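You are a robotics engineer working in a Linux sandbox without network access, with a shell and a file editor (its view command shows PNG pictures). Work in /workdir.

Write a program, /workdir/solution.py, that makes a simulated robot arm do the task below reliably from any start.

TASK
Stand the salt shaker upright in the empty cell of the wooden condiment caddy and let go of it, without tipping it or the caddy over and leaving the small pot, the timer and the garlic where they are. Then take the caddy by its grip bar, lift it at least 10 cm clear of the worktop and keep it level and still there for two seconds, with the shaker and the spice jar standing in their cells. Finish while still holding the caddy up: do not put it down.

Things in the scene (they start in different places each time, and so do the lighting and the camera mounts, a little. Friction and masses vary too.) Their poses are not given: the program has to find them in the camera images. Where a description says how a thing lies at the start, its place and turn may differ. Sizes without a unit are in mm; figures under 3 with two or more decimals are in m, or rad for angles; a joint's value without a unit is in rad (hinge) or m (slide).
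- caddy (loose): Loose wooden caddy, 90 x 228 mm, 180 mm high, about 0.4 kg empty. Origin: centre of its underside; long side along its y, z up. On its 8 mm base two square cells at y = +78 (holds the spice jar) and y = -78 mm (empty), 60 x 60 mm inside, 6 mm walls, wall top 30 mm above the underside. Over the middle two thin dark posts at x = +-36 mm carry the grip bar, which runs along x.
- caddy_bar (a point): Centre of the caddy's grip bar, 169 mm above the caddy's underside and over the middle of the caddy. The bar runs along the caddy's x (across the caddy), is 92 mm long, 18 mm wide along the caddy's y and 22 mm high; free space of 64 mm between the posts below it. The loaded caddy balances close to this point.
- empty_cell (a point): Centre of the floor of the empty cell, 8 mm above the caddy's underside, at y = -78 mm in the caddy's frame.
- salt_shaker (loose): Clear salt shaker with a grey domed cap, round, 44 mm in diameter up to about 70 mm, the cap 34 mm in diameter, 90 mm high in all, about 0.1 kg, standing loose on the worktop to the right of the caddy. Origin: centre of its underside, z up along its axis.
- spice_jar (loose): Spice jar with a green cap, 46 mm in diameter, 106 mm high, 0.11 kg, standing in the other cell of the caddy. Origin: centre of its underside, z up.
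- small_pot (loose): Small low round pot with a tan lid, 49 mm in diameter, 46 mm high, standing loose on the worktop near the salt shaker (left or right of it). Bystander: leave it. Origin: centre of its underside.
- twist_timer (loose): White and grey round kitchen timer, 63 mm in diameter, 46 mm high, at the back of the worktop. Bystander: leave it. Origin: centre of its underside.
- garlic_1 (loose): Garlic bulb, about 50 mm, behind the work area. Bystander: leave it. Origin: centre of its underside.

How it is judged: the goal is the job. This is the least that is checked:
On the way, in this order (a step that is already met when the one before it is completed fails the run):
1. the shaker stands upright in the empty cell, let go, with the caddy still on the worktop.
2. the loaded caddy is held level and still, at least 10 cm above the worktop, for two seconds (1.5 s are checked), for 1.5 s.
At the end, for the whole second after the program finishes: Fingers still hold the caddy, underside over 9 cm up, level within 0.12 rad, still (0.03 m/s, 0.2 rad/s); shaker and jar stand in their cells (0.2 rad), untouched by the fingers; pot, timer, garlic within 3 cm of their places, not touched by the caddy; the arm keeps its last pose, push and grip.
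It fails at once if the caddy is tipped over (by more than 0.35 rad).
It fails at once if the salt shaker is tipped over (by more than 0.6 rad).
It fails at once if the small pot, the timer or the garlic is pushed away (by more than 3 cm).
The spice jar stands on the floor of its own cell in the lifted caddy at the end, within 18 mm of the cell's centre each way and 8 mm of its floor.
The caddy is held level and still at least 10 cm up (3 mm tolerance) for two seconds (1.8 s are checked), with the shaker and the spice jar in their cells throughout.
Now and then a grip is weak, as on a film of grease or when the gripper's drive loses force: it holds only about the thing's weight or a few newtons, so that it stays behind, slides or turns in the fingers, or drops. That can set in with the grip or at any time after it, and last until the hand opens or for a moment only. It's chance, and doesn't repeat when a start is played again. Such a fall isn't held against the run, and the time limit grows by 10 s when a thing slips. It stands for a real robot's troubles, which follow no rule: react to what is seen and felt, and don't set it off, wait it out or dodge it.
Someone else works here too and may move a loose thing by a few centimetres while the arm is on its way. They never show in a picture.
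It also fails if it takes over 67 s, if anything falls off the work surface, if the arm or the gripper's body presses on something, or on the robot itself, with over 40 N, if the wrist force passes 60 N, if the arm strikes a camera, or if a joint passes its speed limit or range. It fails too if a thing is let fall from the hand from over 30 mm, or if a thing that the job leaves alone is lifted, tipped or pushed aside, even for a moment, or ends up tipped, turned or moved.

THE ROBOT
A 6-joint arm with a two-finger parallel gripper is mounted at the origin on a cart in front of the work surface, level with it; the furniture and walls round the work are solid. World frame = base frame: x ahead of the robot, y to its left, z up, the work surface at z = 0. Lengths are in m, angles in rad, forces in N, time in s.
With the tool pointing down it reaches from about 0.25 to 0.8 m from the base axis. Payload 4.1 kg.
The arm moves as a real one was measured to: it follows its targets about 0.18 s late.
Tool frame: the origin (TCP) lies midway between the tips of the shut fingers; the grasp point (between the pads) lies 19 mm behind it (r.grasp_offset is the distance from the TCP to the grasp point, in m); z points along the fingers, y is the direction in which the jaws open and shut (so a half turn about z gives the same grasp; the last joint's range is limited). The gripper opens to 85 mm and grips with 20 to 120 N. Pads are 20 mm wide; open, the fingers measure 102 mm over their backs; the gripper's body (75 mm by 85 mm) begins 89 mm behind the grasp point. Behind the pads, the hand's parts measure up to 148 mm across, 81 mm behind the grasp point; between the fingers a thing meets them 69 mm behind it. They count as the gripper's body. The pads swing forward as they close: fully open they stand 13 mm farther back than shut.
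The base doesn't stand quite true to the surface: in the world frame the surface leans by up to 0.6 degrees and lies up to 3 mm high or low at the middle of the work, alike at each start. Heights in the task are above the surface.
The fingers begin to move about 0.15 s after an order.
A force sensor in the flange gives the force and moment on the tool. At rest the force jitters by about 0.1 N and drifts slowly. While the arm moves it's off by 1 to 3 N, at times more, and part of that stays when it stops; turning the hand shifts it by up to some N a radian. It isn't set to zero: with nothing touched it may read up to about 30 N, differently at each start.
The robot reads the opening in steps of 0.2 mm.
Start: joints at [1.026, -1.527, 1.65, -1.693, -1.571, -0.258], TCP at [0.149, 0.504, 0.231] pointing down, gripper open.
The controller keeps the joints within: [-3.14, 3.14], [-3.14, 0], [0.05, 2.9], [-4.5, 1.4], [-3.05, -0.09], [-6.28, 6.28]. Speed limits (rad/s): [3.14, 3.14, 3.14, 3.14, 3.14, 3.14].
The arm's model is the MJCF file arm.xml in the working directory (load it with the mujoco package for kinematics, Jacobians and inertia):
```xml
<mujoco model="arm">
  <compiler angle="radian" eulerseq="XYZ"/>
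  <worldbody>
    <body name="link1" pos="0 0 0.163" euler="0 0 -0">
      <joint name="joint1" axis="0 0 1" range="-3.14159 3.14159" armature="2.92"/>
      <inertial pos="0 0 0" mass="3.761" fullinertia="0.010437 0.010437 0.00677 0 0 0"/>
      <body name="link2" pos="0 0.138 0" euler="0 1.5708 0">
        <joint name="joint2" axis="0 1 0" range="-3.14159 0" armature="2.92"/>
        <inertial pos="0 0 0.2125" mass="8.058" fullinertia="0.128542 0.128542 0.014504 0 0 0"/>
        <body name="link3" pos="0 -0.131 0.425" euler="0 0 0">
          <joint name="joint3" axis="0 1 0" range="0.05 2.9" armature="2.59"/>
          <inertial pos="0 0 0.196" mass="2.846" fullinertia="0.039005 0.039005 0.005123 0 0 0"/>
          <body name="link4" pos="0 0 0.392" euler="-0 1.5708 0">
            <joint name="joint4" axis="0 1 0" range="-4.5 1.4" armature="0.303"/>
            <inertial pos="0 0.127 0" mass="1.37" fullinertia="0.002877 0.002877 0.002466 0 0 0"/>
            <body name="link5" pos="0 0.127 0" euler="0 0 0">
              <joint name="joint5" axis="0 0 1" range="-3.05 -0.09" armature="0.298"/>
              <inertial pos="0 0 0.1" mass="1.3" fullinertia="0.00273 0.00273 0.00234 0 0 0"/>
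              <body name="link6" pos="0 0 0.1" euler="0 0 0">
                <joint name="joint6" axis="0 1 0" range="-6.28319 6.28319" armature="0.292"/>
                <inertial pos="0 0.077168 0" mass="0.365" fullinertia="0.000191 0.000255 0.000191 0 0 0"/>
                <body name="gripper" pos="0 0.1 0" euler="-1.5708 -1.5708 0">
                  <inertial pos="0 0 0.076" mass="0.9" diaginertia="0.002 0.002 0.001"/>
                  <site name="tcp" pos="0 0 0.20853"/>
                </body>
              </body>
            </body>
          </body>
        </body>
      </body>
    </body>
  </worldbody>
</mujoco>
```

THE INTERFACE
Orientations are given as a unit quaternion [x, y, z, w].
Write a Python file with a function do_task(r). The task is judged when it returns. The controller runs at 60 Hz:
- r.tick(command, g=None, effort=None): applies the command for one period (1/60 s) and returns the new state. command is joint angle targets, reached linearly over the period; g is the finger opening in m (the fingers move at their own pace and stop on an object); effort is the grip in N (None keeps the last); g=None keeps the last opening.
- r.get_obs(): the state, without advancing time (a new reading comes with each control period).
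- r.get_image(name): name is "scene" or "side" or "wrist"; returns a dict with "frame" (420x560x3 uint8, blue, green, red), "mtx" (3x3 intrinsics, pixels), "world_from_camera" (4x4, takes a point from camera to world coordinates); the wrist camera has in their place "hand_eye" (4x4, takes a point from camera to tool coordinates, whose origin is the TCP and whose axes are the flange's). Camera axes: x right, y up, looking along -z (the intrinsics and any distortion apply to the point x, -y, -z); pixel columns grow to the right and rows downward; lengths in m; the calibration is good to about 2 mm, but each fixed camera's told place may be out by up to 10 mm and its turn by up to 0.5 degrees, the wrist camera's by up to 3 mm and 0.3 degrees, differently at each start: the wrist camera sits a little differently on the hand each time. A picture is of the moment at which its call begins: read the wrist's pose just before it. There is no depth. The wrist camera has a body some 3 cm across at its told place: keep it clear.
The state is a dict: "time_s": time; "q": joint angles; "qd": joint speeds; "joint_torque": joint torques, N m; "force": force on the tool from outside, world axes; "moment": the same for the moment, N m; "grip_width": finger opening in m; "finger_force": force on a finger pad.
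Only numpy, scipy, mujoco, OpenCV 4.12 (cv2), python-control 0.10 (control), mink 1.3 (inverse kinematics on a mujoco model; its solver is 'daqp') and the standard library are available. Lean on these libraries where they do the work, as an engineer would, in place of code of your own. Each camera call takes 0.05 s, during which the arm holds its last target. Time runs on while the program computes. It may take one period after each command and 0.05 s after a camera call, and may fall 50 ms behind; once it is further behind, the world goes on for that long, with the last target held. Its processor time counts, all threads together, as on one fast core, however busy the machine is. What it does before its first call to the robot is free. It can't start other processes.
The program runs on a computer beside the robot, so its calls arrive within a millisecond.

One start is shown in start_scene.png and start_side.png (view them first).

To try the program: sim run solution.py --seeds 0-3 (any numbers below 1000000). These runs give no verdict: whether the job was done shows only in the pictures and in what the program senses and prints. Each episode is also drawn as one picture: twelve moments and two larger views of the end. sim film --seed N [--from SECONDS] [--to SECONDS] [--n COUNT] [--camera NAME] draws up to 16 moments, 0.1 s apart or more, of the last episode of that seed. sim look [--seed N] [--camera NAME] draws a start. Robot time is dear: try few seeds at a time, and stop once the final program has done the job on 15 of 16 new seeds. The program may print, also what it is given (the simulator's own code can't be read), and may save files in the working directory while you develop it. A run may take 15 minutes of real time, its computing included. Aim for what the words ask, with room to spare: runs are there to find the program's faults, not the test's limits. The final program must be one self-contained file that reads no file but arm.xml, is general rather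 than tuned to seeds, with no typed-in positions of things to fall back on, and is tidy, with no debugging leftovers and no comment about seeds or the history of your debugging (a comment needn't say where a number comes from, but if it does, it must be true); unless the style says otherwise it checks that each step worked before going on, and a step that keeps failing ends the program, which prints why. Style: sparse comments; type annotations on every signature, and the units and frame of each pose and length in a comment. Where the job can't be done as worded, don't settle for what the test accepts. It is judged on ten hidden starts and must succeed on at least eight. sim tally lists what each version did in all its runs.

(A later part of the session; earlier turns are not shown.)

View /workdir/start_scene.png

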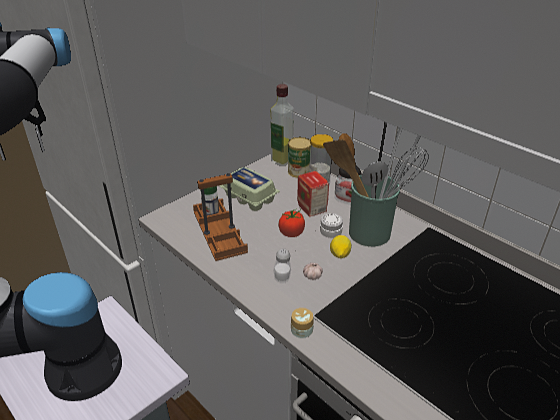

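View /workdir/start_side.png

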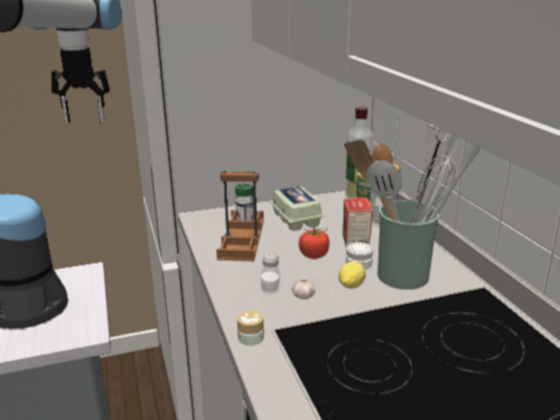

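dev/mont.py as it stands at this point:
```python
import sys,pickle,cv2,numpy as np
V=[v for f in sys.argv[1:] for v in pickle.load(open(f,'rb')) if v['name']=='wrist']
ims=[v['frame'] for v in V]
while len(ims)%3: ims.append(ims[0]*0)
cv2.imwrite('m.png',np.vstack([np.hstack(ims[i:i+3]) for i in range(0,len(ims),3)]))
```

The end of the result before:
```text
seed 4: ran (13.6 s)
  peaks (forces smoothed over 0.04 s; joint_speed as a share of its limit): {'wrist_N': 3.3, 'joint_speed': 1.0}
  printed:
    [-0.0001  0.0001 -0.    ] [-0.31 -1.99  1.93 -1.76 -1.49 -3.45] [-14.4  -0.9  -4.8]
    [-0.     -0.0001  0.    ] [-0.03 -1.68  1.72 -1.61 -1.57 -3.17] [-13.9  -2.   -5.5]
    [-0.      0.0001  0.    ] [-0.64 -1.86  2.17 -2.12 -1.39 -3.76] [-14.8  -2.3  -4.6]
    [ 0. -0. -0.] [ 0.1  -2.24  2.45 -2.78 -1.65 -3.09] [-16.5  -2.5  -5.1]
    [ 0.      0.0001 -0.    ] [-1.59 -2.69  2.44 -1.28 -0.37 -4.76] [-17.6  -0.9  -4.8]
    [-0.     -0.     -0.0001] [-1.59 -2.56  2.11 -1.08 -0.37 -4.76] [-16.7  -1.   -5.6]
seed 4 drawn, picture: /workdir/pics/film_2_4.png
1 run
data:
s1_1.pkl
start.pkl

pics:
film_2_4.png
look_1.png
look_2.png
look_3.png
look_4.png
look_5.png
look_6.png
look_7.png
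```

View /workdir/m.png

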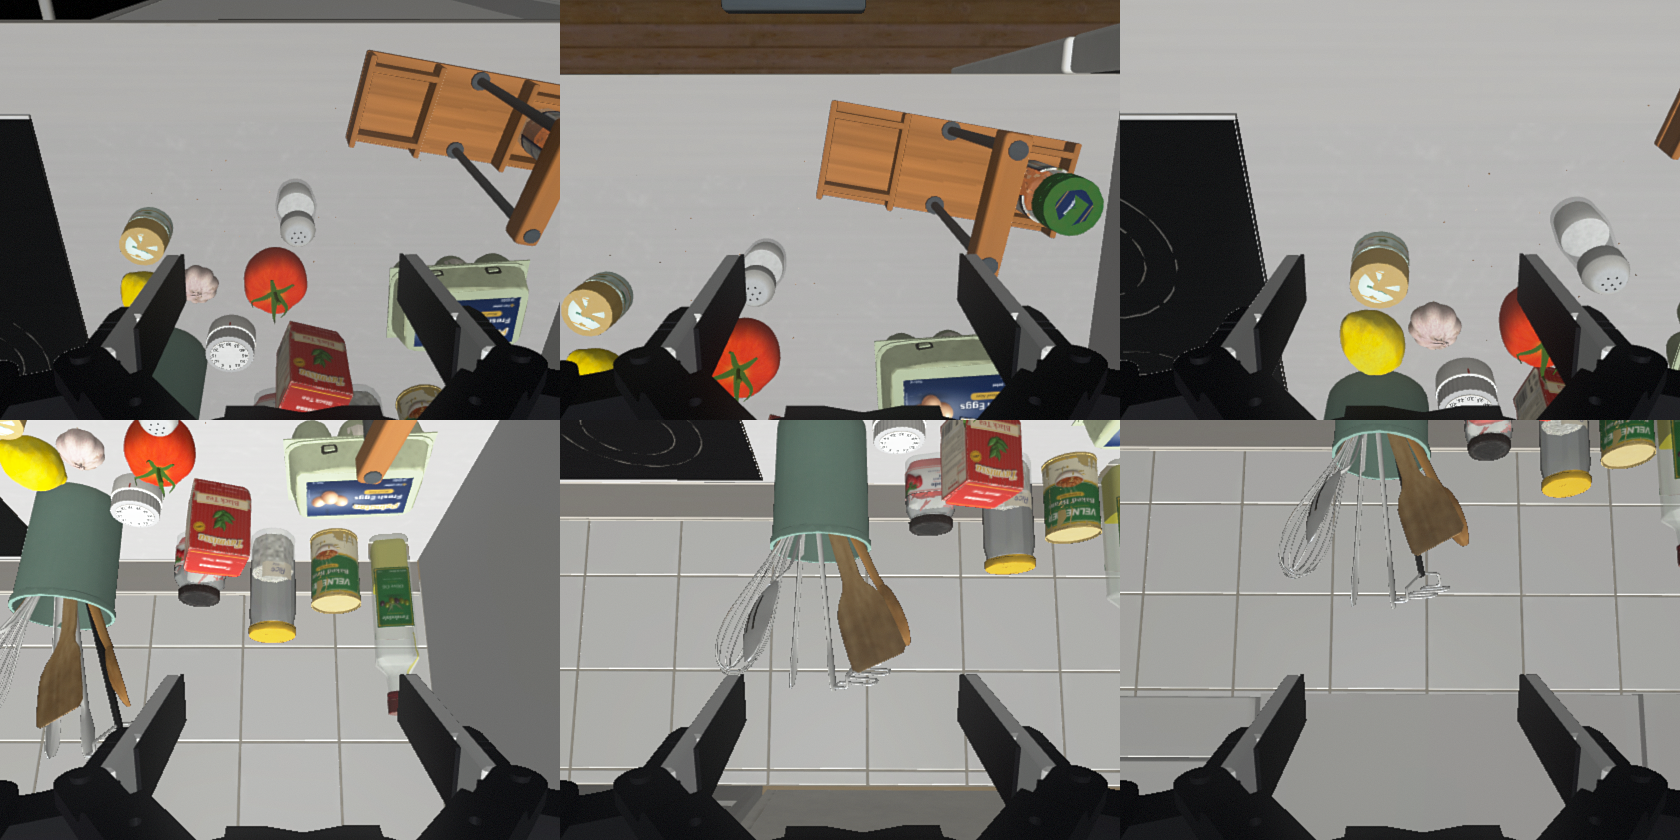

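```bash
cd /workdir; cat > dev/g2.py <<'E'
import numpy as np,pickle,cv2
np.set_printoptions(precision=4,suppress=True)
V=pickle.load(open('data/s1_1.pkl','rb'))
def ray(i,u,v):
    K=V[i]['K'];T=V[i]['T']
    return T[:3,3],T[:3,:3]@np.array([(u-K[0,2])/K[0,0],-(v-K[1,2])/K[1,1],-1])
def bp(i,u,v,z=0,ax=2):
    o,r=ray(i,u,v);return o+r*(z-o[ax])/r[ax]
def tri(*L):
    A=np.zeros((3,3));B=np.zeros(3)
    for l in L:
        o,r=ray(*l);r/=np.linalg.norm(r);M=np.eye(3)-np.outer(r,r);A+=M;B+=M@o
    return np.linalg.solve(A,B)
print('edge',bp(2,280,21),bp(3,280,73),'left wall',bp(3,530,300),bp(5,415,140))
print('wall',tri((6,210,154),(7,209,83)), bp(6,240,62))
print('cupboard back',bp(7,280,272,.96,0),bp(6,280,366,.96,0))
print('shaker cap',tri((2,298,235),(3,198,292),(4,489,279)))
print('bar stud',tri((2,532,237),(3,428,267)), bp(3,458,150,.18))
print('post base',tri((2,481,80),(3,391,130)),tri((2,456,150),(3,374,205)))
def crop(i,u,v,w,s): 
    f=cv2.copyMakeBorder(V[i]['frame'],200,200,200,200,0);return cv2.resize(f[v-w+200:v+w+200,u-w+200:u+w+200],(s,s),interpolation=cv2.INTER_CUBIC)
cv2.imwrite('m.png',np.vstack([np.hstack([crop(3,400,170,160,900),crop(2,440,130,120,900)]),np.hstack([crop(2,296,212,50,450),crop(4,470,245,60,450),crop(0,260,228,30,450),crop(1,290,240,40,450)])]))
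E
python dev/g2.py
```

View /workdir/m.png

View /workdir/pics/film_2_4.png

```text
edge [0.3577 0.0274 0.    ] [0.3593 0.1173 0.    ] left wall [0.5832 0.3737 0.    ] [0.9383 0.375  0.    ]
wall [ 0.963  -0.2182  0.1415] [ 0.931  -0.1665  0.    ]
cupboard back [ 0.96   -0.1032  0.4508] [ 0.96   -0.1031  0.4725]
shaker cap [0.5418 0.0463 0.0748]
bar stud [0.4809 0.2076 0.1771] [0.4092 0.2185 0.18  ]
post base [0.4101 0.2202 0.0062] [0.4802 0.2071 0.0104]
```

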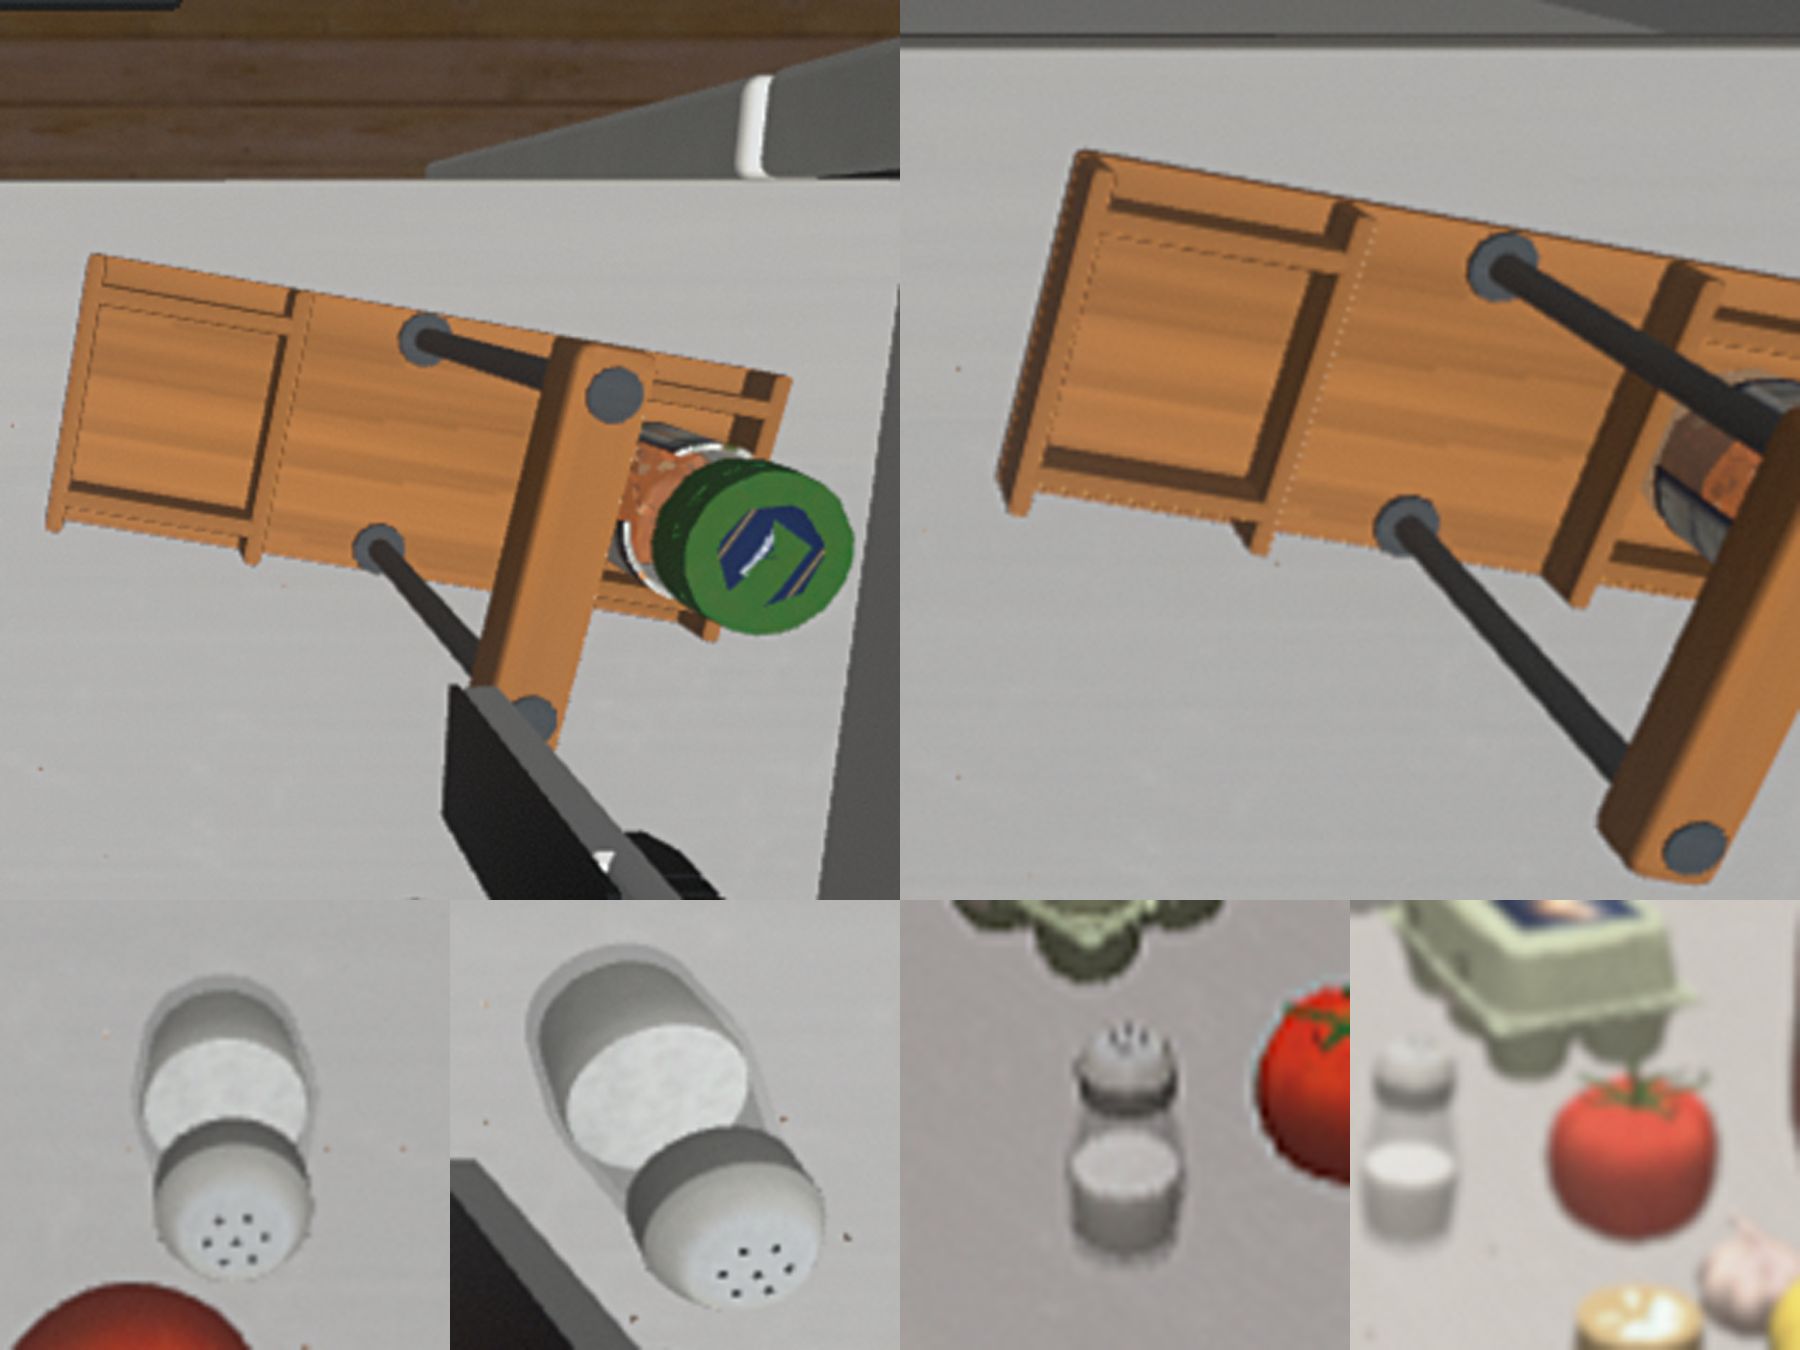

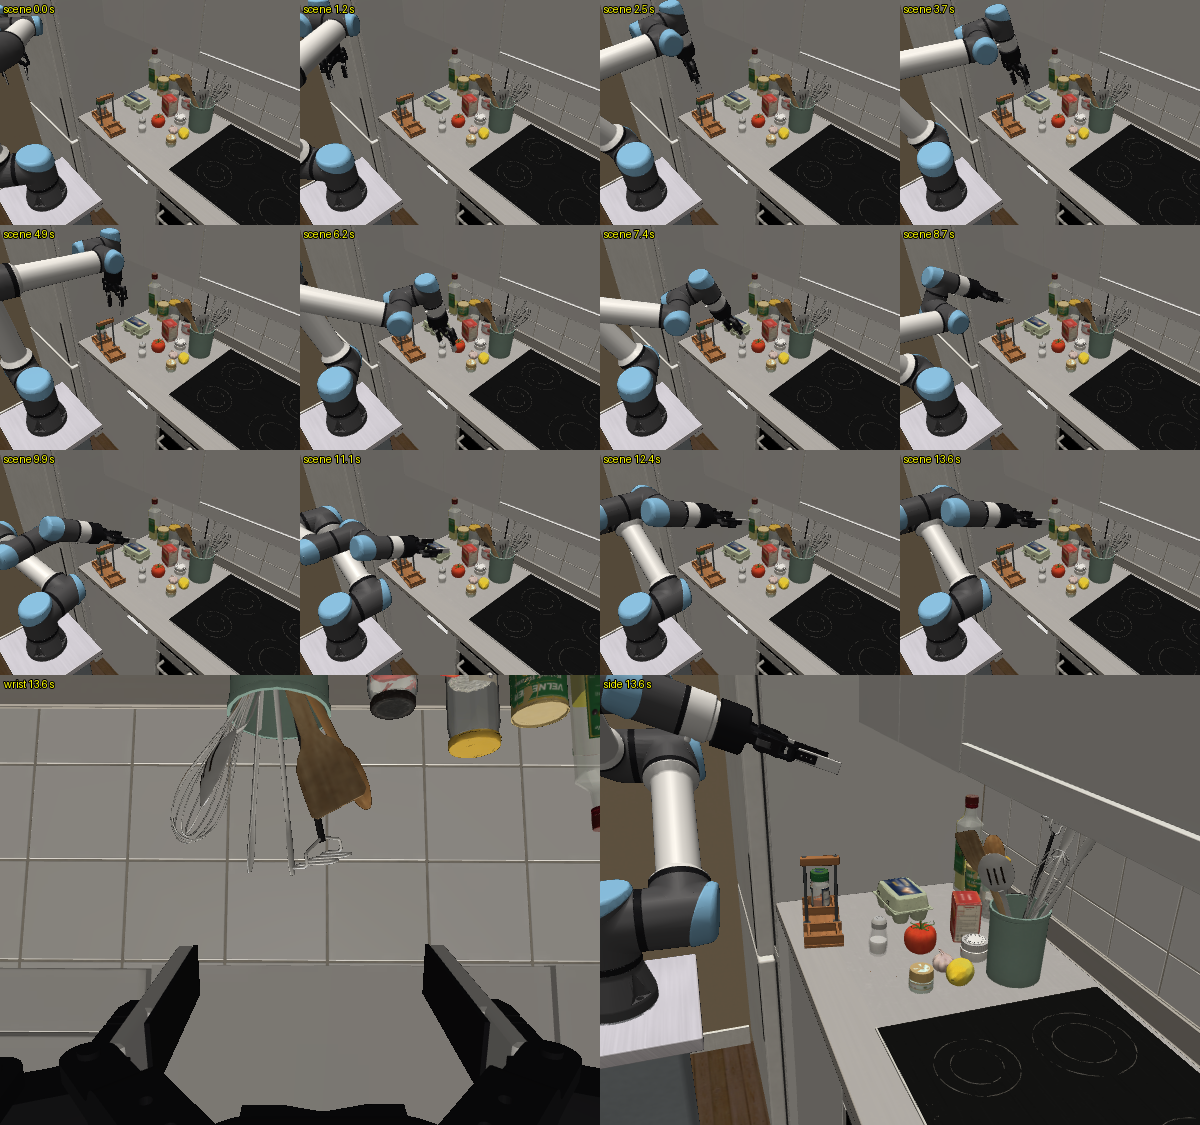

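```bash
cd /workdir; cat dev/base.py > dev/s2.py; cat >> dev/s2.py <<'E'
def do_task(r):
    a=Arm(r); V=[a.snap('scene'),a.snap('side')]
    a.move([.2,.28,.30],orient(2.3),1.3)
    def look(p,R,t):
        a.move(p,R,t); a.wait(.4); V.append(a.snap('wrist'))
    look([.46,.0,.30],orient(np.pi,.26),1.4)
    pickle.dump(V,open(f'data/s2_{time.time():.3f}.pkl','wb'))
E
sim run dev/s2.py --seeds 10-18 | grep -v drawn; python dev/mont.py data/s2_*
```

View /workdir/m.png

```text
seed 10: ran (4.55 s)
  peaks (forces smoothed over 0.04 s; joint_speed as a share of its limit): {'wrist_N': 1.22, 'joint_speed': 0.73}
seed 11: ran (4.55 s)
  peaks (forces smoothed over 0.04 s; joint_speed as a share of its limit): {'wrist_N': 1.23, 'joint_speed': 0.73}
seed 12: ran (4.55 s)
  peaks (forces smoothed over 0.04 s; joint_speed as a share of its limit): {'wrist_N': 1.23, 'joint_speed': 0.73}
seed 13: ran (4.55 s)
  peaks (forces smoothed over 0.04 s; joint_speed as a share of its limit): {'wrist_N': 1.22, 'joint_speed': 0.73}
seed 14: ran (4.55 s)
  peaks (forces smoothed over 0.04 s; joint_speed as a share of its limit): {'wrist_N': 1.22, 'joint_speed': 0.73}
seed 15: ran (4.55 s)
  peaks (forces smoothed over 0.04 s; joint_speed as a share of its limit): {'wrist_N': 1.23, 'joint_speed': 0.73}
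seed 16: ran (4.55 s)
  peaks (forces smoothed over 0.04 s; joint_speed as a share of its limit): {'wrist_N': 1.23, 'joint_speed': 0.73}
seed 17: ran (4.55 s)
  peaks (forces smoothed over 0.04 s; joint_speed as a share of its limit): {'wrist_N': 1.23, 'joint_speed': 0.73}
seed 18: ran (4.55 s)
  peaks (forces smoothed over 0.04 s; joint_speed as a share of its limit): {'wrist_N': 1.23, 'joint_speed': 0.73}
9 run
```

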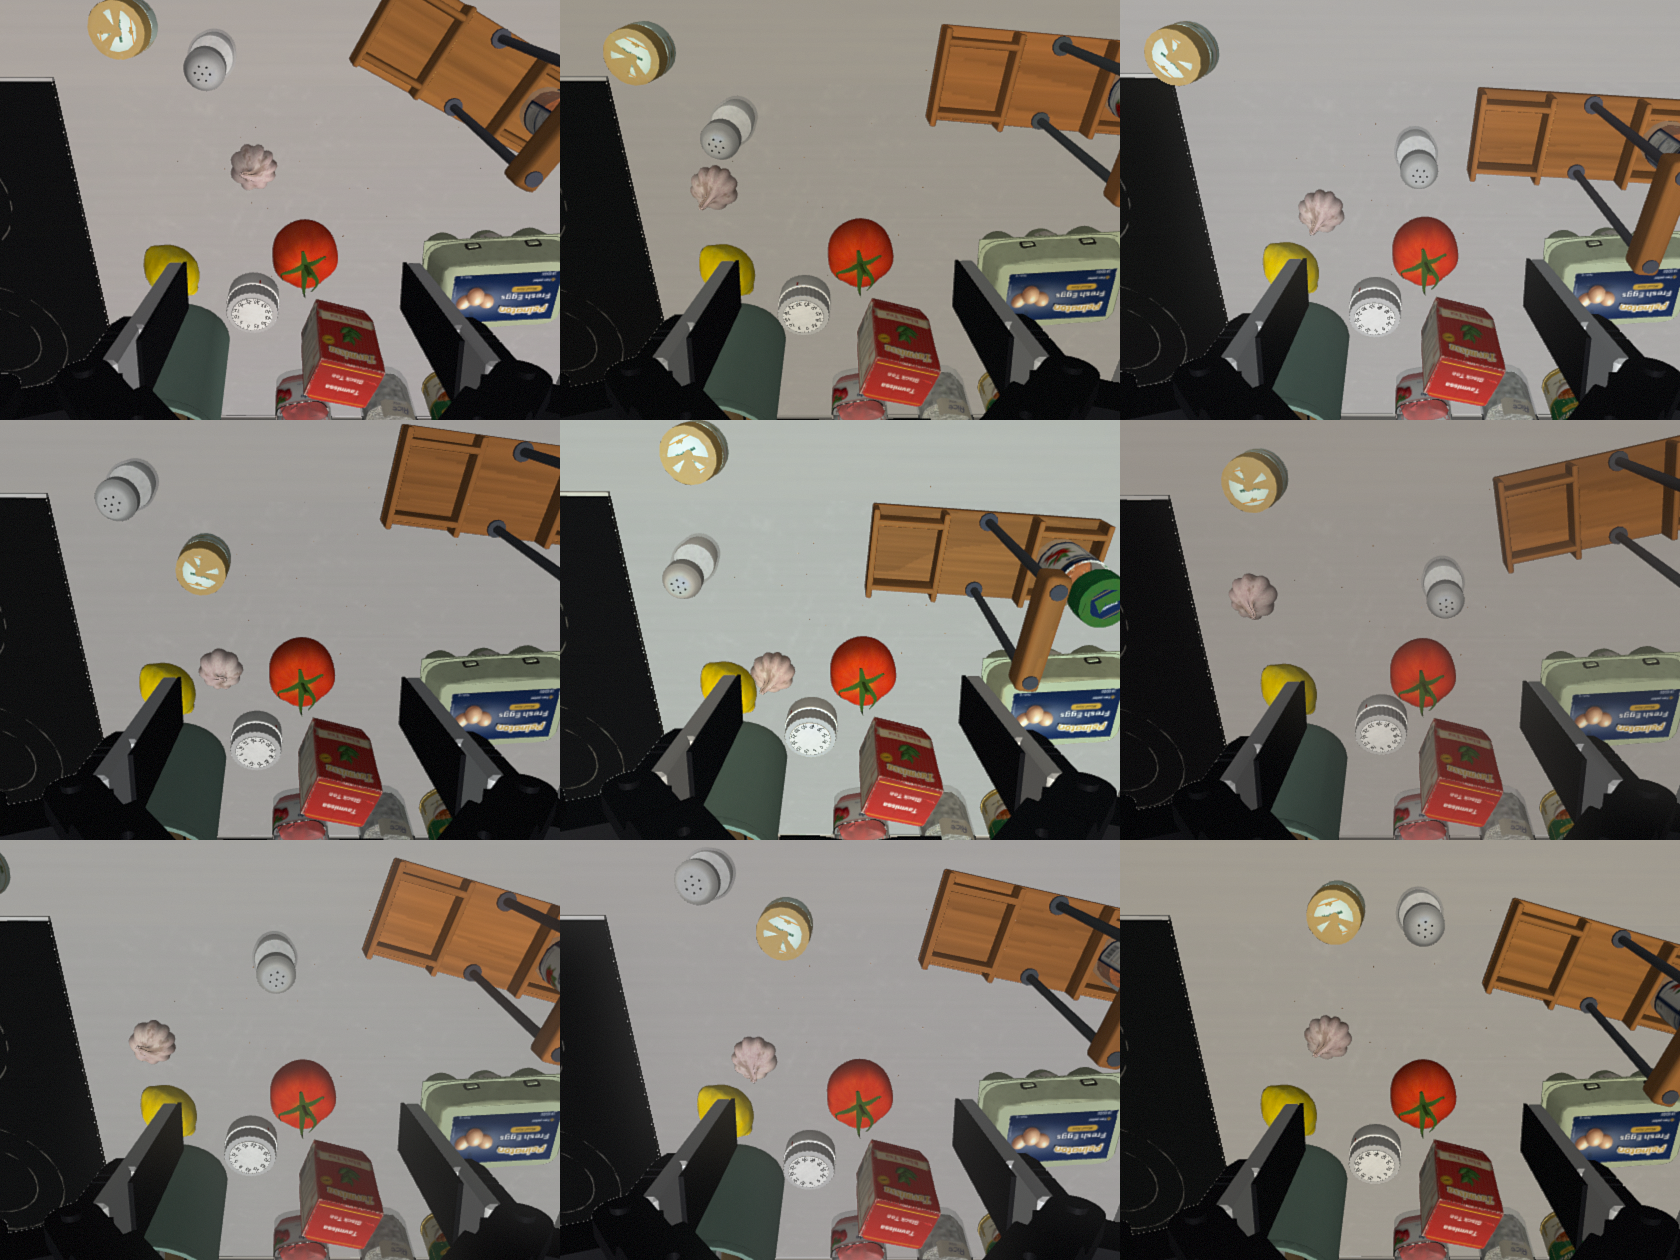

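```bash
cd /workdir; cat > solution.py <<'E'
"""Stand the salt shaker in the caddy's empty cell, then lift the caddy and hold it.

Lengths are in m, angles in rad, forces in N and times in s. Poses are 4x4 matrices.
Poses and points are in the world (base) frame unless a comment names another frame.
"""
from collections.abc import Callable
from dataclasses import dataclass
from itertools import product
from typing import Any

import cv2
import mink
import mujoco
import numpy as np
from scipy.ndimage import map_coordinates
from scipy.optimize import least_squares
from scipy.spatial import cKDTree
from scipy.spatial.transform import Rotation, Slerp

Array = np.ndarray

cv2.setNumThreads(1)

RATE = 60  # Hz
UP = np.array([0.0, 0.0, 1.0])

# Shaker: m, heights above its underside.
SHAKER_RADIUS = 0.022
SHAKER_HEIGHT = 0.090
HOLE_RING = 0.0055  # radius of the six holes round the cap's centre hole

# Caddy: m, caddy frame.
EMPTY_CELL = np.array([0.0, -0.078, 0.008])
JAR_TOP = np.array([0.0, 0.078, 0.114])
BAR = np.array([0.0, 0.0, 0.169])
BAR_WIDTH = 0.018
WALL_TOP = 0.030
WOOD_BOXES = np.array(  # centre and half sizes of the base, the bar and the cell walls
    [[(0, 0, 0.004), (0.045, 0.114, 0.004)], [BAR, (0.045, 0.0085, 0.0105)]]
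    + [[(0, y, 0.019), (0.045, 0.003, 0.011)] for y in (-0.111, -0.045, 0.045, 0.111)]
    + [[(x, y, 0.019), (0.003, 0.030, 0.011)] for x in (-0.033, 0.033) for y in (-0.078, 0.078)]
)
CORNER_SIGNS = np.array(list(product((-1, 1), repeat=3)))
WOOD_CORNERS = WOOD_BOXES[:, :1] + CORNER_SIGNS * WOOD_BOXES[:, 1:]

WORKTOP_FRONT = 0.365  # m, world x; the floor seen beyond this edge has the caddy's colour


def make_pose(position: Array, rotation: Rotation) -> Array:
    pose = np.eye(4)
    pose[:3, :3] = rotation.as_matrix()
    pose[:3, 3] = position
    return pose


def transform(pose: Array, points: Array) -> Array:
    return points @ pose[:3, :3].T + pose[:3, 3]


def yaw_of(pose: Array) -> float:
    return float(np.arctan2(pose[1, 0], pose[0, 0]))


def tilt_of(pose: Array) -> float:
    return float(np.arccos(min(pose[2, 2], 1.0)))


@dataclass
class View:
    """A wrist picture with the poses at which it was taken."""

    frame: Array
    mtx: Array
    camera: Array  # world from camera
    tool: Array  # world from tool

    def project(self, points: Array) -> Array:
        """World points (m) to pixels."""
        local = (points - self.camera[:3, 3]) @ self.camera[:3, :3]
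        return local[..., :2] / local[..., 2:] * np.diag(self.mtx)[:2] * (-1, 1) + self.mtx[:2, 2]

    def on_plane(self, pixels: Array, z: float) -> Array:
        """World points (m) at world height z that are seen at these pixels."""
        flat = (pixels - self.mtx[:2, 2]) / np.diag(self.mtx)[:2] * (1, -1)
        rays = np.column_stack([flat, -np.ones(len(flat))]) @ self.camera[:3, :3].T
        return self.camera[:3, 3] + rays * (z - self.camera[2, 3]) / rays[:, 2:]

    def silhouette(self, solids: Array) -> Array:
        """Mask of convex solids, each given by its corners (world, m)."""
        mask = np.zeros(self.frame.shape[:2], np.uint8)
        for corners in self.project(solids):
            cv2.fillConvexPoly(mask, cv2.convexHull(np.round(corners * 16).astype(np.int32)), 1, shift=4)
        return mask


def sample(image: Array, pixels: Array, outside: float, order: int = 1) -> Array:
    return map_coordinates(image, [pixels[..., 1], pixels[..., 0]], order=order, cval=outside)


def find_cap(view: View, top: float) -> Array | None:
    """Centre (world, m) of the hole pattern of an upright shaker whose top is at world height top."""
    grey = cv2.cvtColor(view.frame, cv2.COLOR_BGR2GRAY).astype(np.float32)
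    closed = cv2.morphologyEx(grey, cv2.MORPH_CLOSE, cv2.getStructuringElement(cv2.MORPH_ELLIPSE, (9, 9)))
    darkness = (closed - grey) / (closed + 1) * (closed > 60)
    best, best_error = None, 0.2
    for threshold in (0.12, 0.2, 0.3):
        _, _, stats, centres = cv2.connectedComponentsWithStats((darkness > threshold).astype(np.uint8))
        spots = view.on_plane(centres[stats[:, 2:4].max(axis=1) <= 9], top)
        if len(spots) < 7:
            continue
        nearest = cKDTree(spots).query(spots, k=7)[1]
        offsets = (spots[nearest[:, 1:]] - spots[:, None]) @ np.array([1, 1j, 0])
        turn = np.angle((offsets**6).sum(axis=1)) / 6
        radius = np.abs(offsets).mean(axis=1)
        hexagon = radius[:, None] * np.exp(1j * (turn[:, None] + np.arange(6) * np.pi / 3))
        error = np.abs(hexagon[:, :, None] - offsets[:, None]).min(axis=2).mean(axis=1) / radius
        error[np.abs(radius / HOLE_RING - 1) > 0.3] = np.inf
        if error.min() < best_error:
            best, best_error = spots[nearest[error.argmin()]].mean(axis=0), error.min()
    return best


def wood_mask(view: View) -> Array:
    return cv2.inRange(cv2.cvtColor(view.frame, cv2.COLOR_BGR2HSV), (7, 95, 25), (18, 255, 255)) // 255


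def box_edge_points(spacing: float) -> Array:
    """Points (caddy frame, m) along all edges of the wooden parts."""
    pairs = [(i, i | bit) for i in range(8) for bit in (1, 2, 4) if not i & bit]
    return np.vstack([
        np.linspace(box[i], box[j], int(np.linalg.norm(box[i] - box[j]) / spacing) + 3)[1:-1]
        for box in WOOD_CORNERS for i, j in pairs
    ])


WOOD_EDGES = box_edge_points(0.004)


def search_caddy(view: View, guess: Array, reach: float, turn: float) -> Array:
    """Grid search for the standing caddy within reach (m) and turn (rad) of the guessed pose."""
    base = np.array(list(product(np.linspace(-0.039, 0.039, 5), np.linspace(-0.108, 0.108, 13), [0.012])))
    bar = BAR + np.outer(np.linspace(-0.04, 0.04, 12), (1, 0, 0))
    rim = np.array([(x, y, 0.012) for x, y in product(np.linspace(-0.06, 0.06, 7), np.linspace(-0.13, 0.13, 14))
                    if abs(x) > 0.05 or abs(y) > 0.12])
    points = np.vstack([base, bar, rim])
    weights = np.r_[np.ones(len(base) + len(bar)), -np.ones(len(rim))]
    vote = cv2.GaussianBlur(wood_mask(view).astype(np.float32), (0, 0), 3) - 0.3
    steps = np.arange(-reach, reach + 1e-6, 0.01)
    origins = guess[:3, 3] + np.array(list(product(steps, steps, [0.0])))
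    origins = origins[origins[:, 0] > WORKTOP_FRONT + 0.02]
    best, best_score = guess, -np.inf
    for yaw in yaw_of(guess) + np.arange(-turn, turn + 1e-6, 0.1):
        rotation = Rotation.from_euler("z", yaw)
        scores = sample(vote, view.project(origins[:, None] + rotation.apply(points)), 0.0, order=0) @ weights
        if scores.max() > best_score:
            best, best_score = make_pose(origins[scores.argmax()], rotation), scores.max()
    return best


def fit_caddy(view: View, guess: Array, hanging: bool = False) -> Array | None:
    """Caddy pose whose outline matches the wood in the picture, or None if too little of it does."""
    wood = wood_mask(view)
    outward = cv2.distanceTransform(1 - wood, cv2.DIST_L2, 5) - cv2.distanceTransform(wood, cv2.DIST_L2, 5)
    outward -= 0.5 * np.sign(outward)
    # Shift (m) and turn about the bar (rad) that cost as much as one pixel of misfit.
    slack = np.array([0.02, 0.02, 0.02, 0.1, 0.1, 0.1] if hanging else [0.02, 0.02, 0.002, 0.001, 0.001, 0.1])

    def moved(change: Array) -> Array:
        rotation = Rotation.from_rotvec(change[3:])
        return guess @ make_pose(change[:3] + BAR - rotation.apply(BAR), rotation)

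    def misfit(change: Array, points: Array) -> Array:
        return sample(outward, view.project(transform(moved(change), points)), 0.0)

    change = np.zeros(6)
    for scale in (6.0, 3.0, 1.5, 1.0):  # pixels
        inside = view.silhouette(transform(moved(change), WOOD_CORNERS))
        depth = cv2.distanceTransform(inside, cv2.DIST_L2, 3)[8:-8, 8:-8]
        outline = WOOD_EDGES[sample(depth, view.project(transform(moved(change), WOOD_EDGES)) - 8, 9.0) < 1.3]
        if len(outline) < 50:
            return None
        change = least_squares(lambda c: np.r_[misfit(c, outline), c / slack], change, loss="cauchy",
                               f_scale=scale, x_scale=slack, max_nfev=12).x
    matched = np.abs(misfit(change, outline)) < 1.5
    fit_caddy.q = (matched.sum(), round(matched.mean(), 2))
    return moved(change) if matched.sum() >= 50 and matched.mean() > 0.45 else None
E
cat > dev/t1.py <<'E'
import sys;sys.path.insert(0,'.')
import glob,pickle,time,numpy as np,cv2
from solution import *
np.set_printoptions(precision=4,suppress=True)
ims=[]
for f in sorted(glob.glob('data/s2_*'))+['data/s1_1.pkl']:
  for v in pickle.load(open(f,'rb'))[2:5]:
    w=View(v['frame'],v['K'],v['T'],v['tool']);t=time.time()
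    c=find_cap(w,.09);t1=time.time()
    g=search_caddy(w,make_pose([.48,.16,0],Rotation.identity()),.13,.7);t2=time.time()
    p=fit_caddy(w,g);t3=time.time()
    print(c,g[:2,3],None if p is None else (p[:3,3],round(yaw_of(p),3)),fit_caddy.q,np.array([t1-t,t2-t1,t3-t2]))
    im=v['frame'].copy()
    if c is not None: cv2.circle(im,tuple(map(int,w.project(c))),12,(0,0,255))
    if p is not None:
        for q in w.project(transform(p,WOOD_EDGES)): cv2.circle(im,tuple(map(int,np.round(q))),0,(255,0,0))
    ims.append(im)
cv2.imwrite('m.png',np.vstack([np.hstack(ims[i:i+3]) for i in range(0,len(ims),3)]))
E
python dev/t1.py
```

View /workdir/m.png

```text
[ 0.425  -0.0632  0.09  ] [0.45 0.18] (array([ 0.4447,  0.186 , -0.0086]), -0.474) (np.int64(96), np.float64(0.74)) [0.0162 0.1173 0.0519]
[ 0.4848 -0.1069  0.09  ] [0.45 0.19] (array([ 0.4552,  0.2028, -0.0093]), -0.083) (np.int64(126), np.float64(0.91)) [0.011  0.1104 0.0527]
[0.5127 0.0144 0.09  ] [0.51 0.18] (array([ 0.5119,  0.1866, -0.0092]), -0.066) (np.int64(167), np.float64(0.89)) [0.0108 0.1056 0.054 ]
[ 0.4333 -0.1351  0.09  ] [0.44 0.21] (array([ 0.4423,  0.2171, -0.0075]), -0.125) (np.int64(117), np.float64(0.94)) [0.0107 0.1054 0.0492]
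[ 0.5034 -0.1416  0.09  ] [0.5  0.14] (array([ 0.5085,  0.1414, -0.0083]), -0.072) (np.int64(192), np.float64(0.8)) [0.0111 0.1103 0.0607]
[0.5223 0.0376 0.09  ] [0.45 0.2 ] (array([ 0.4512,  0.2097, -0.0134]), 0.221) (np.int64(133), np.float64(0.94)) [0.0108 0.106  0.0471]
[ 0.4787 -0.0057  0.09  ] [0.46 0.19] (array([ 0.4675,  0.2025, -0.004 ]), -0.259) (np.int64(175), np.float64(0.95)) [0.0105 0.1053 0.0508]
[ 0.4034 -0.1141  0.09  ] [0.47 0.19] (array([ 0.472 ,  0.1982, -0.0071]), -0.209) (np.int64(155), np.float64(0.95)) [0.0108 0.1087 0.0569]
[0.4374 0.0171 0.09  ] [0.5 0.2] (array([ 0.5027,  0.2048, -0.0034]), -0.257) (np.int64(152), np.float64(0.95)) [0.0108 0.0884 0.0295]
[0.5352 0.044  0.09  ] [0.44 0.21] (array([ 0.4483,  0.2165, -0.0115]), -0.174) (np.int64(161), np.float64(0.91)) [0.0071 0.0886 0.037 ]
[0.5363 0.0456 0.09  ] [0.44 0.21] (array([ 0.4465,  0.2144, -0.0088]), -0.171) (np.int64(339), np.float64(0.88)) [0.008  0.0876 0.0414]
[0.5335 0.0407 0.09  ] [0.41 0.2 ] None (np.int64(339), np.float64(0.88)) [0.0081 0.0782 0.0042]
```

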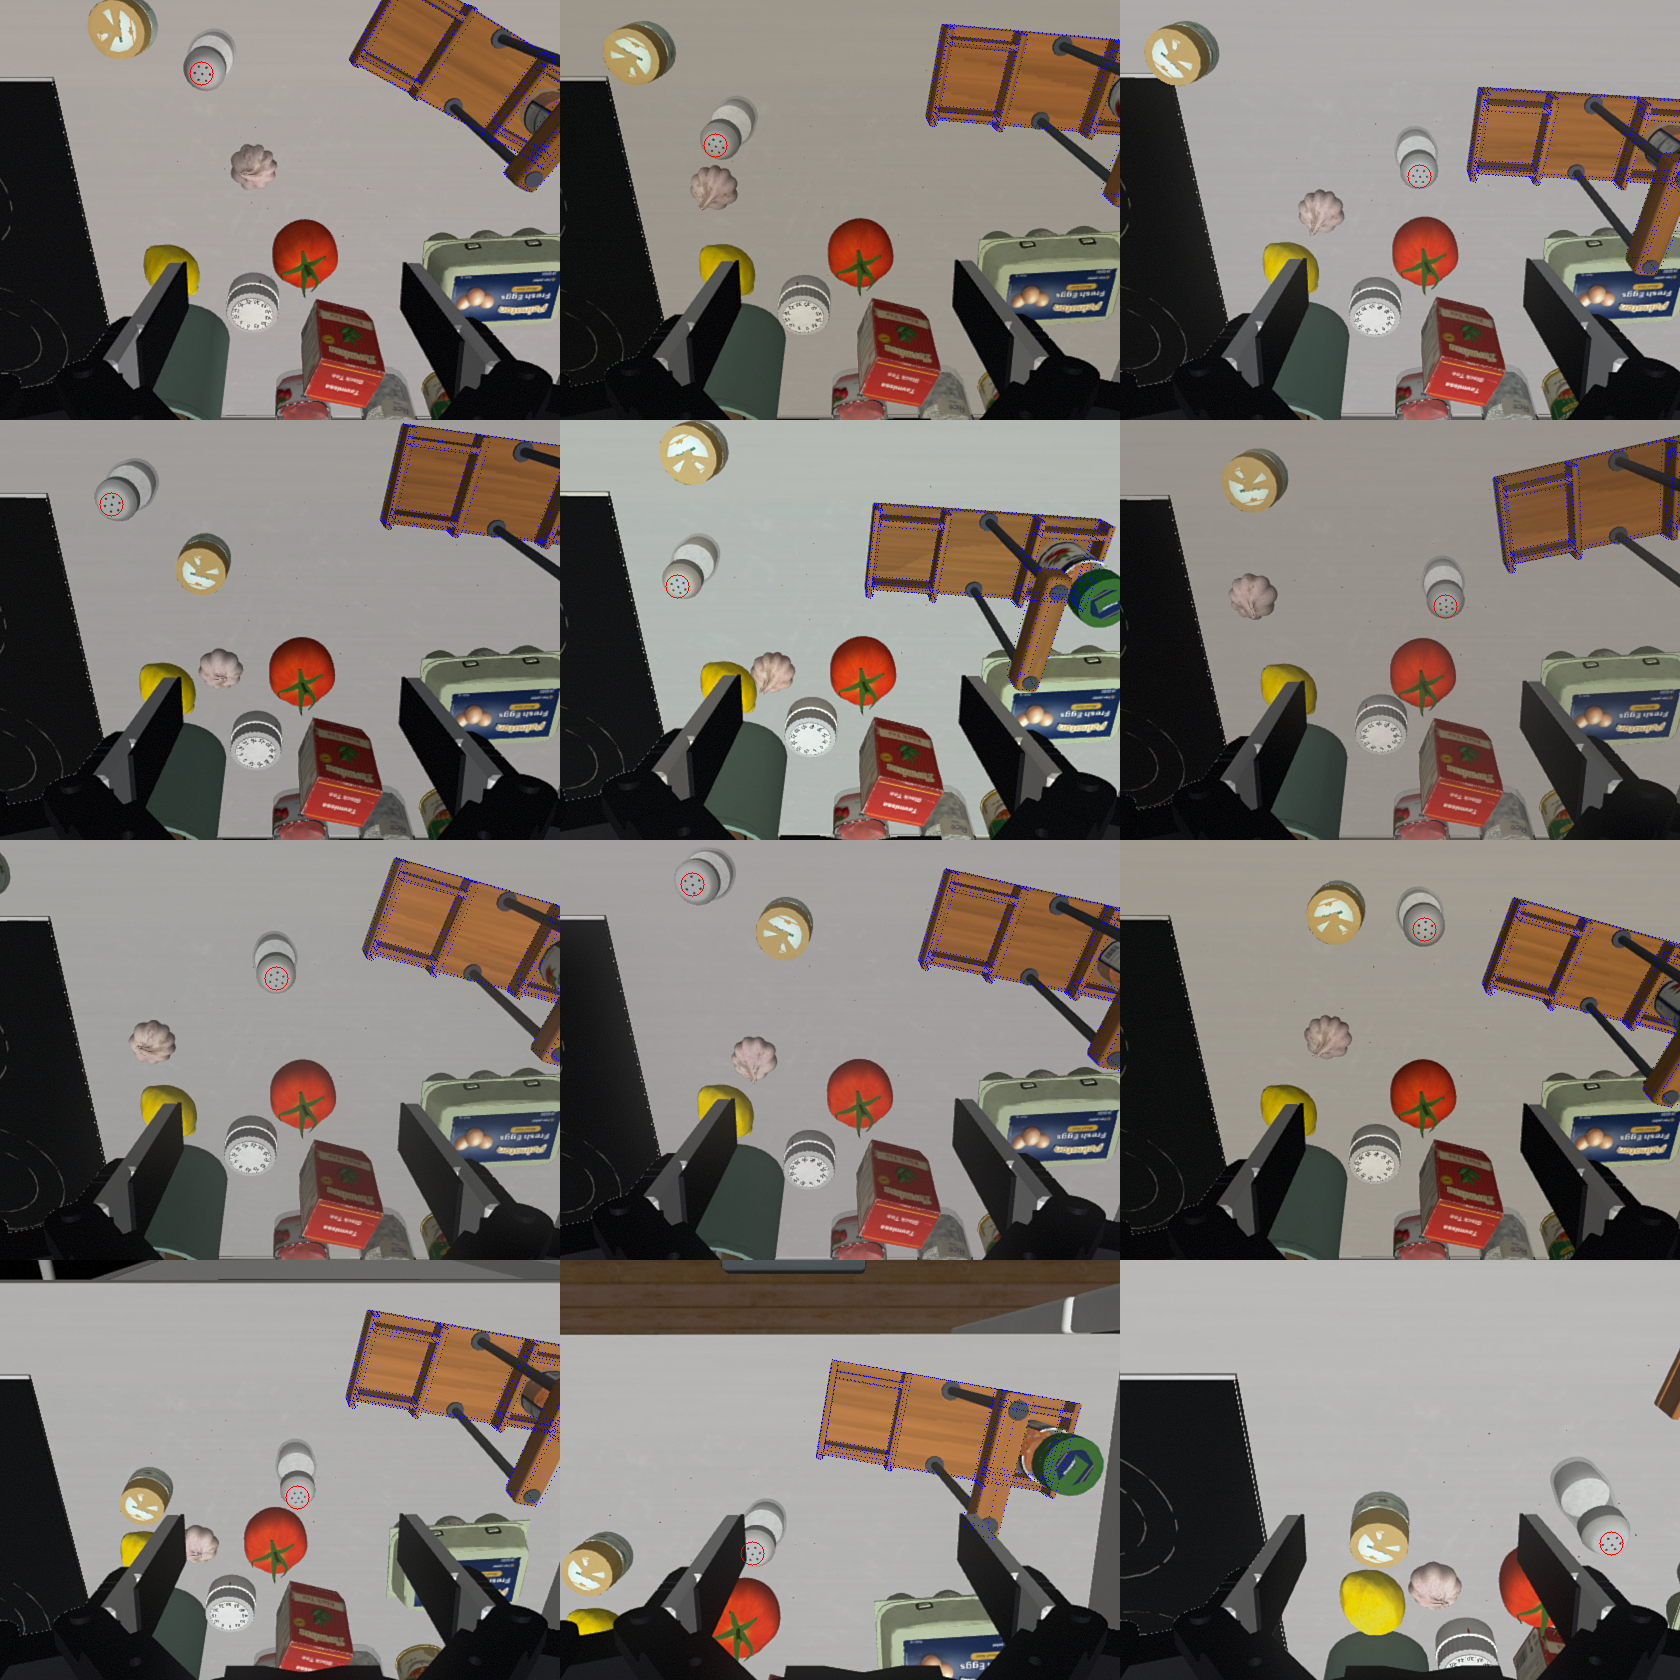

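```bash
cd /workdir; cat > dev/t2.py <<'E'
import sys;sys.path.insert(0,'.')
import glob,pickle,time,numpy as np,cv2
from solution import *
np.set_printoptions(precision=4,suppress=True)
V=pickle.load(open('data/s1_1.pkl','rb'));W=[View(v['frame'],v['K'],v['T'],v['tool']) for v in V[2:5]]
for z in [.07,.075,.08,.085,.09]: print(z,np.array([find_cap(w,z)[:2] for w in W]).ravel())
w=W[1];p=fit_caddy(w,search_caddy(w,make_pose([.48,.16,0],Rotation.identity()),.13,.7))
im=w.frame.copy();m=wood_mask(w)
S=5;big=cv2.resize(im,None,fx=S,fy=S,interpolation=cv2.INTER_NEAREST);mb=cv2.resize(m,None,fx=S,fy=S,interpolation=cv2.INTER_NEAREST)
cv2.drawContours(big,cv2.findContours(mb,cv2.RETR_LIST,1)[0],-1,(0,255,0),1)
for q in w.project(transform(p,WOOD_EDGES)): cv2.circle(big,tuple(map(int,np.round((q+.5)*S-.5))),1,(255,0,0),-1)
cv2.imwrite('m.png',big[80*S:290*S,240*S:550*S])
print(im[95:112,300], im[150,258:272])
E
python dev/t2.py
```

View /workdir/m.png

```text
0.07 [0.5476 0.0449 0.5451 0.0416 0.5501 0.0522]
0.075 [0.5445 0.0447 0.5429 0.0426 0.546  0.0493]
0.08 [0.5414 0.0444 0.5407 0.0436 0.5418 0.0464]
0.085 [0.5383 0.0442 0.5385 0.0446 0.5377 0.0436]
0.09 [0.5352 0.044  0.5363 0.0456 0.5335 0.0407]
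[[173 177 179]
 [176 180 180]
 [174 177 179]
 [178 181 182]
 [177 179 180]
 [177 179 180]
 [176 178 179]
 [178 179 181]
 [173 176 175]
 [136 144 156]
 [ 71 118 177]
 [ 67 119 178]
 [ 69 118 176]
 [ 70 119 175]
 [ 70 118 174]
 [ 69 117 173]
 [ 68 115 170]] [[177 180 181]
 [178 180 182]
 [177 180 181]
 [181 183 185]
 [181 182 180]
 [103 113 127]
 [ 61 101 153]
 [ 63 112 167]
 [ 68 114 167]
 [ 69 115 169]
 [ 69 116 171]
 [ 64 110 163]
 [ 65 106 157]
 [ 72 122 182]]
```

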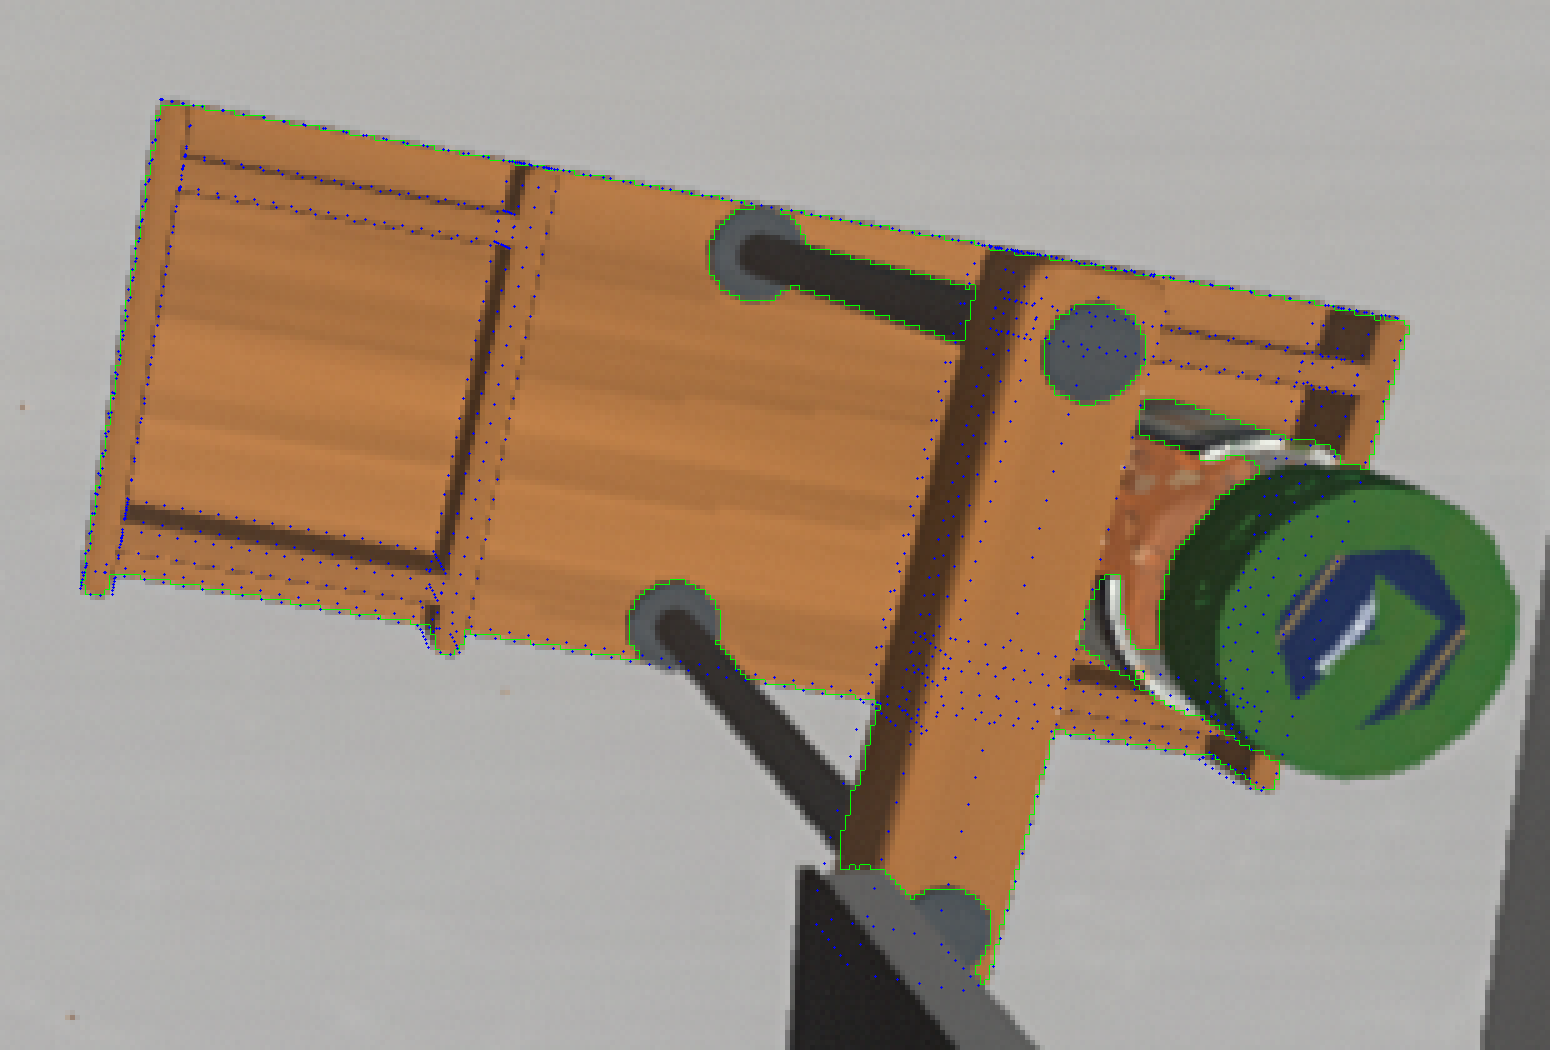

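```bash
cd /workdir; python - <<'E'
s=open('solution.py').read()
s=s.replace("    outward -= 0.5 * np.sign(outward)\n","    outward -= 0.5 * np.sign(outward) + 0.6  # blurred edge pixels fail the colour test\n")
s=s.replace('''    """Centre (world, m) of the hole pattern of an upright shaker whose top is at world height top."""''','''    """Centre (world, m) of the holes in the cap of an upright shaker with its top near world height top.

    The distance from the camera comes from the size of the hole pattern.
    """''')
s=s.replace('''            best, best_error = spots[nearest[error.argmin()]].mean(axis=0), error.min()
''','''            i, eye = error.argmin(), view.camera[:3, 3]
            best, best_error = eye + (spots[nearest[i]].mean(axis=0) - eye) * HOLE_RING / radius[i], error[i]
''')
open('solution.py','w').write(s)
E
cat > dev/t3.py <<'E'
import sys;sys.path.insert(0,'.')
import glob,pickle,time,numpy as np,cv2
from solution import *
np.set_printoptions(precision=4,suppress=True)
for f in sorted(glob.glob('data/s2_*'))+['data/s1_1.pkl']:
  for v in pickle.load(open(f,'rb'))[2:5]:
    w=View(v['frame'],v['K'],v['T'],v['tool']);c=find_cap(w,.09)
    p=fit_caddy(w,search_caddy(w,make_pose([.48,.16,0],Rotation.identity()),.13,.7))
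    print(c,.0055*(w.camera[2,3]-.087)/(w.camera[2,3]-c[2]),None if p is None else p[:3,3],fit_caddy.q)
E
python dev/t3.py
```

```text
[ 0.4194 -0.059   0.1158] 0.005955490658968593 [ 0.4441  0.1848 -0.005 ] (np.int64(100), np.float64(0.77))
[ 0.474  -0.0989  0.1184] 0.005999961840746695 [ 0.4541  0.2011 -0.0042] (np.int64(136), np.float64(0.96))
[0.4988 0.013  0.1206] 0.006038773037573137 [ 0.5099  0.1853 -0.0033] (np.int64(180), np.float64(0.96))
[ 0.4254 -0.1234  0.1228] 0.0060775380046740055 [ 0.4412  0.2152 -0.0021] (np.int64(120), np.float64(0.94))
[ 0.4914 -0.1312  0.1178] 0.005989415649947216 [ 0.5071  0.1404 -0.0047] (np.int64(211), np.float64(0.88))
[0.5079 0.0344 0.1198] 0.006025349993040405 [ 0.4496  0.2074 -0.0066] (np.int64(137), np.float64(0.97))
[ 0.4684 -0.0054  0.1184] 0.006000305409109798 [ 0.4666  0.2008 -0.001 ] (np.int64(179), np.float64(0.96))
[ 0.3987 -0.1053  0.1191] 0.006013139448846282 [ 0.4706  0.1967 -0.0014] (np.int64(163), np.float64(0.96))
[0.4297 0.0156 0.1205] 0.006036278742584231 [ 0.5019  0.2035 -0.0009] (np.int64(157), np.float64(0.96))
[0.526  0.0434 0.1048] 0.005773349243327358 [ 0.4468  0.2154 -0.0066] (np.int64(162), np.float64(0.94))
[0.5308 0.0482 0.1026] 0.0057483771245898235 [ 0.446   0.214  -0.0055] (np.int64(350), np.float64(0.91))
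[0.5255 0.0351 0.0997] 0.005791584745135908 None (np.int64(350), np.float64(0.91))
```

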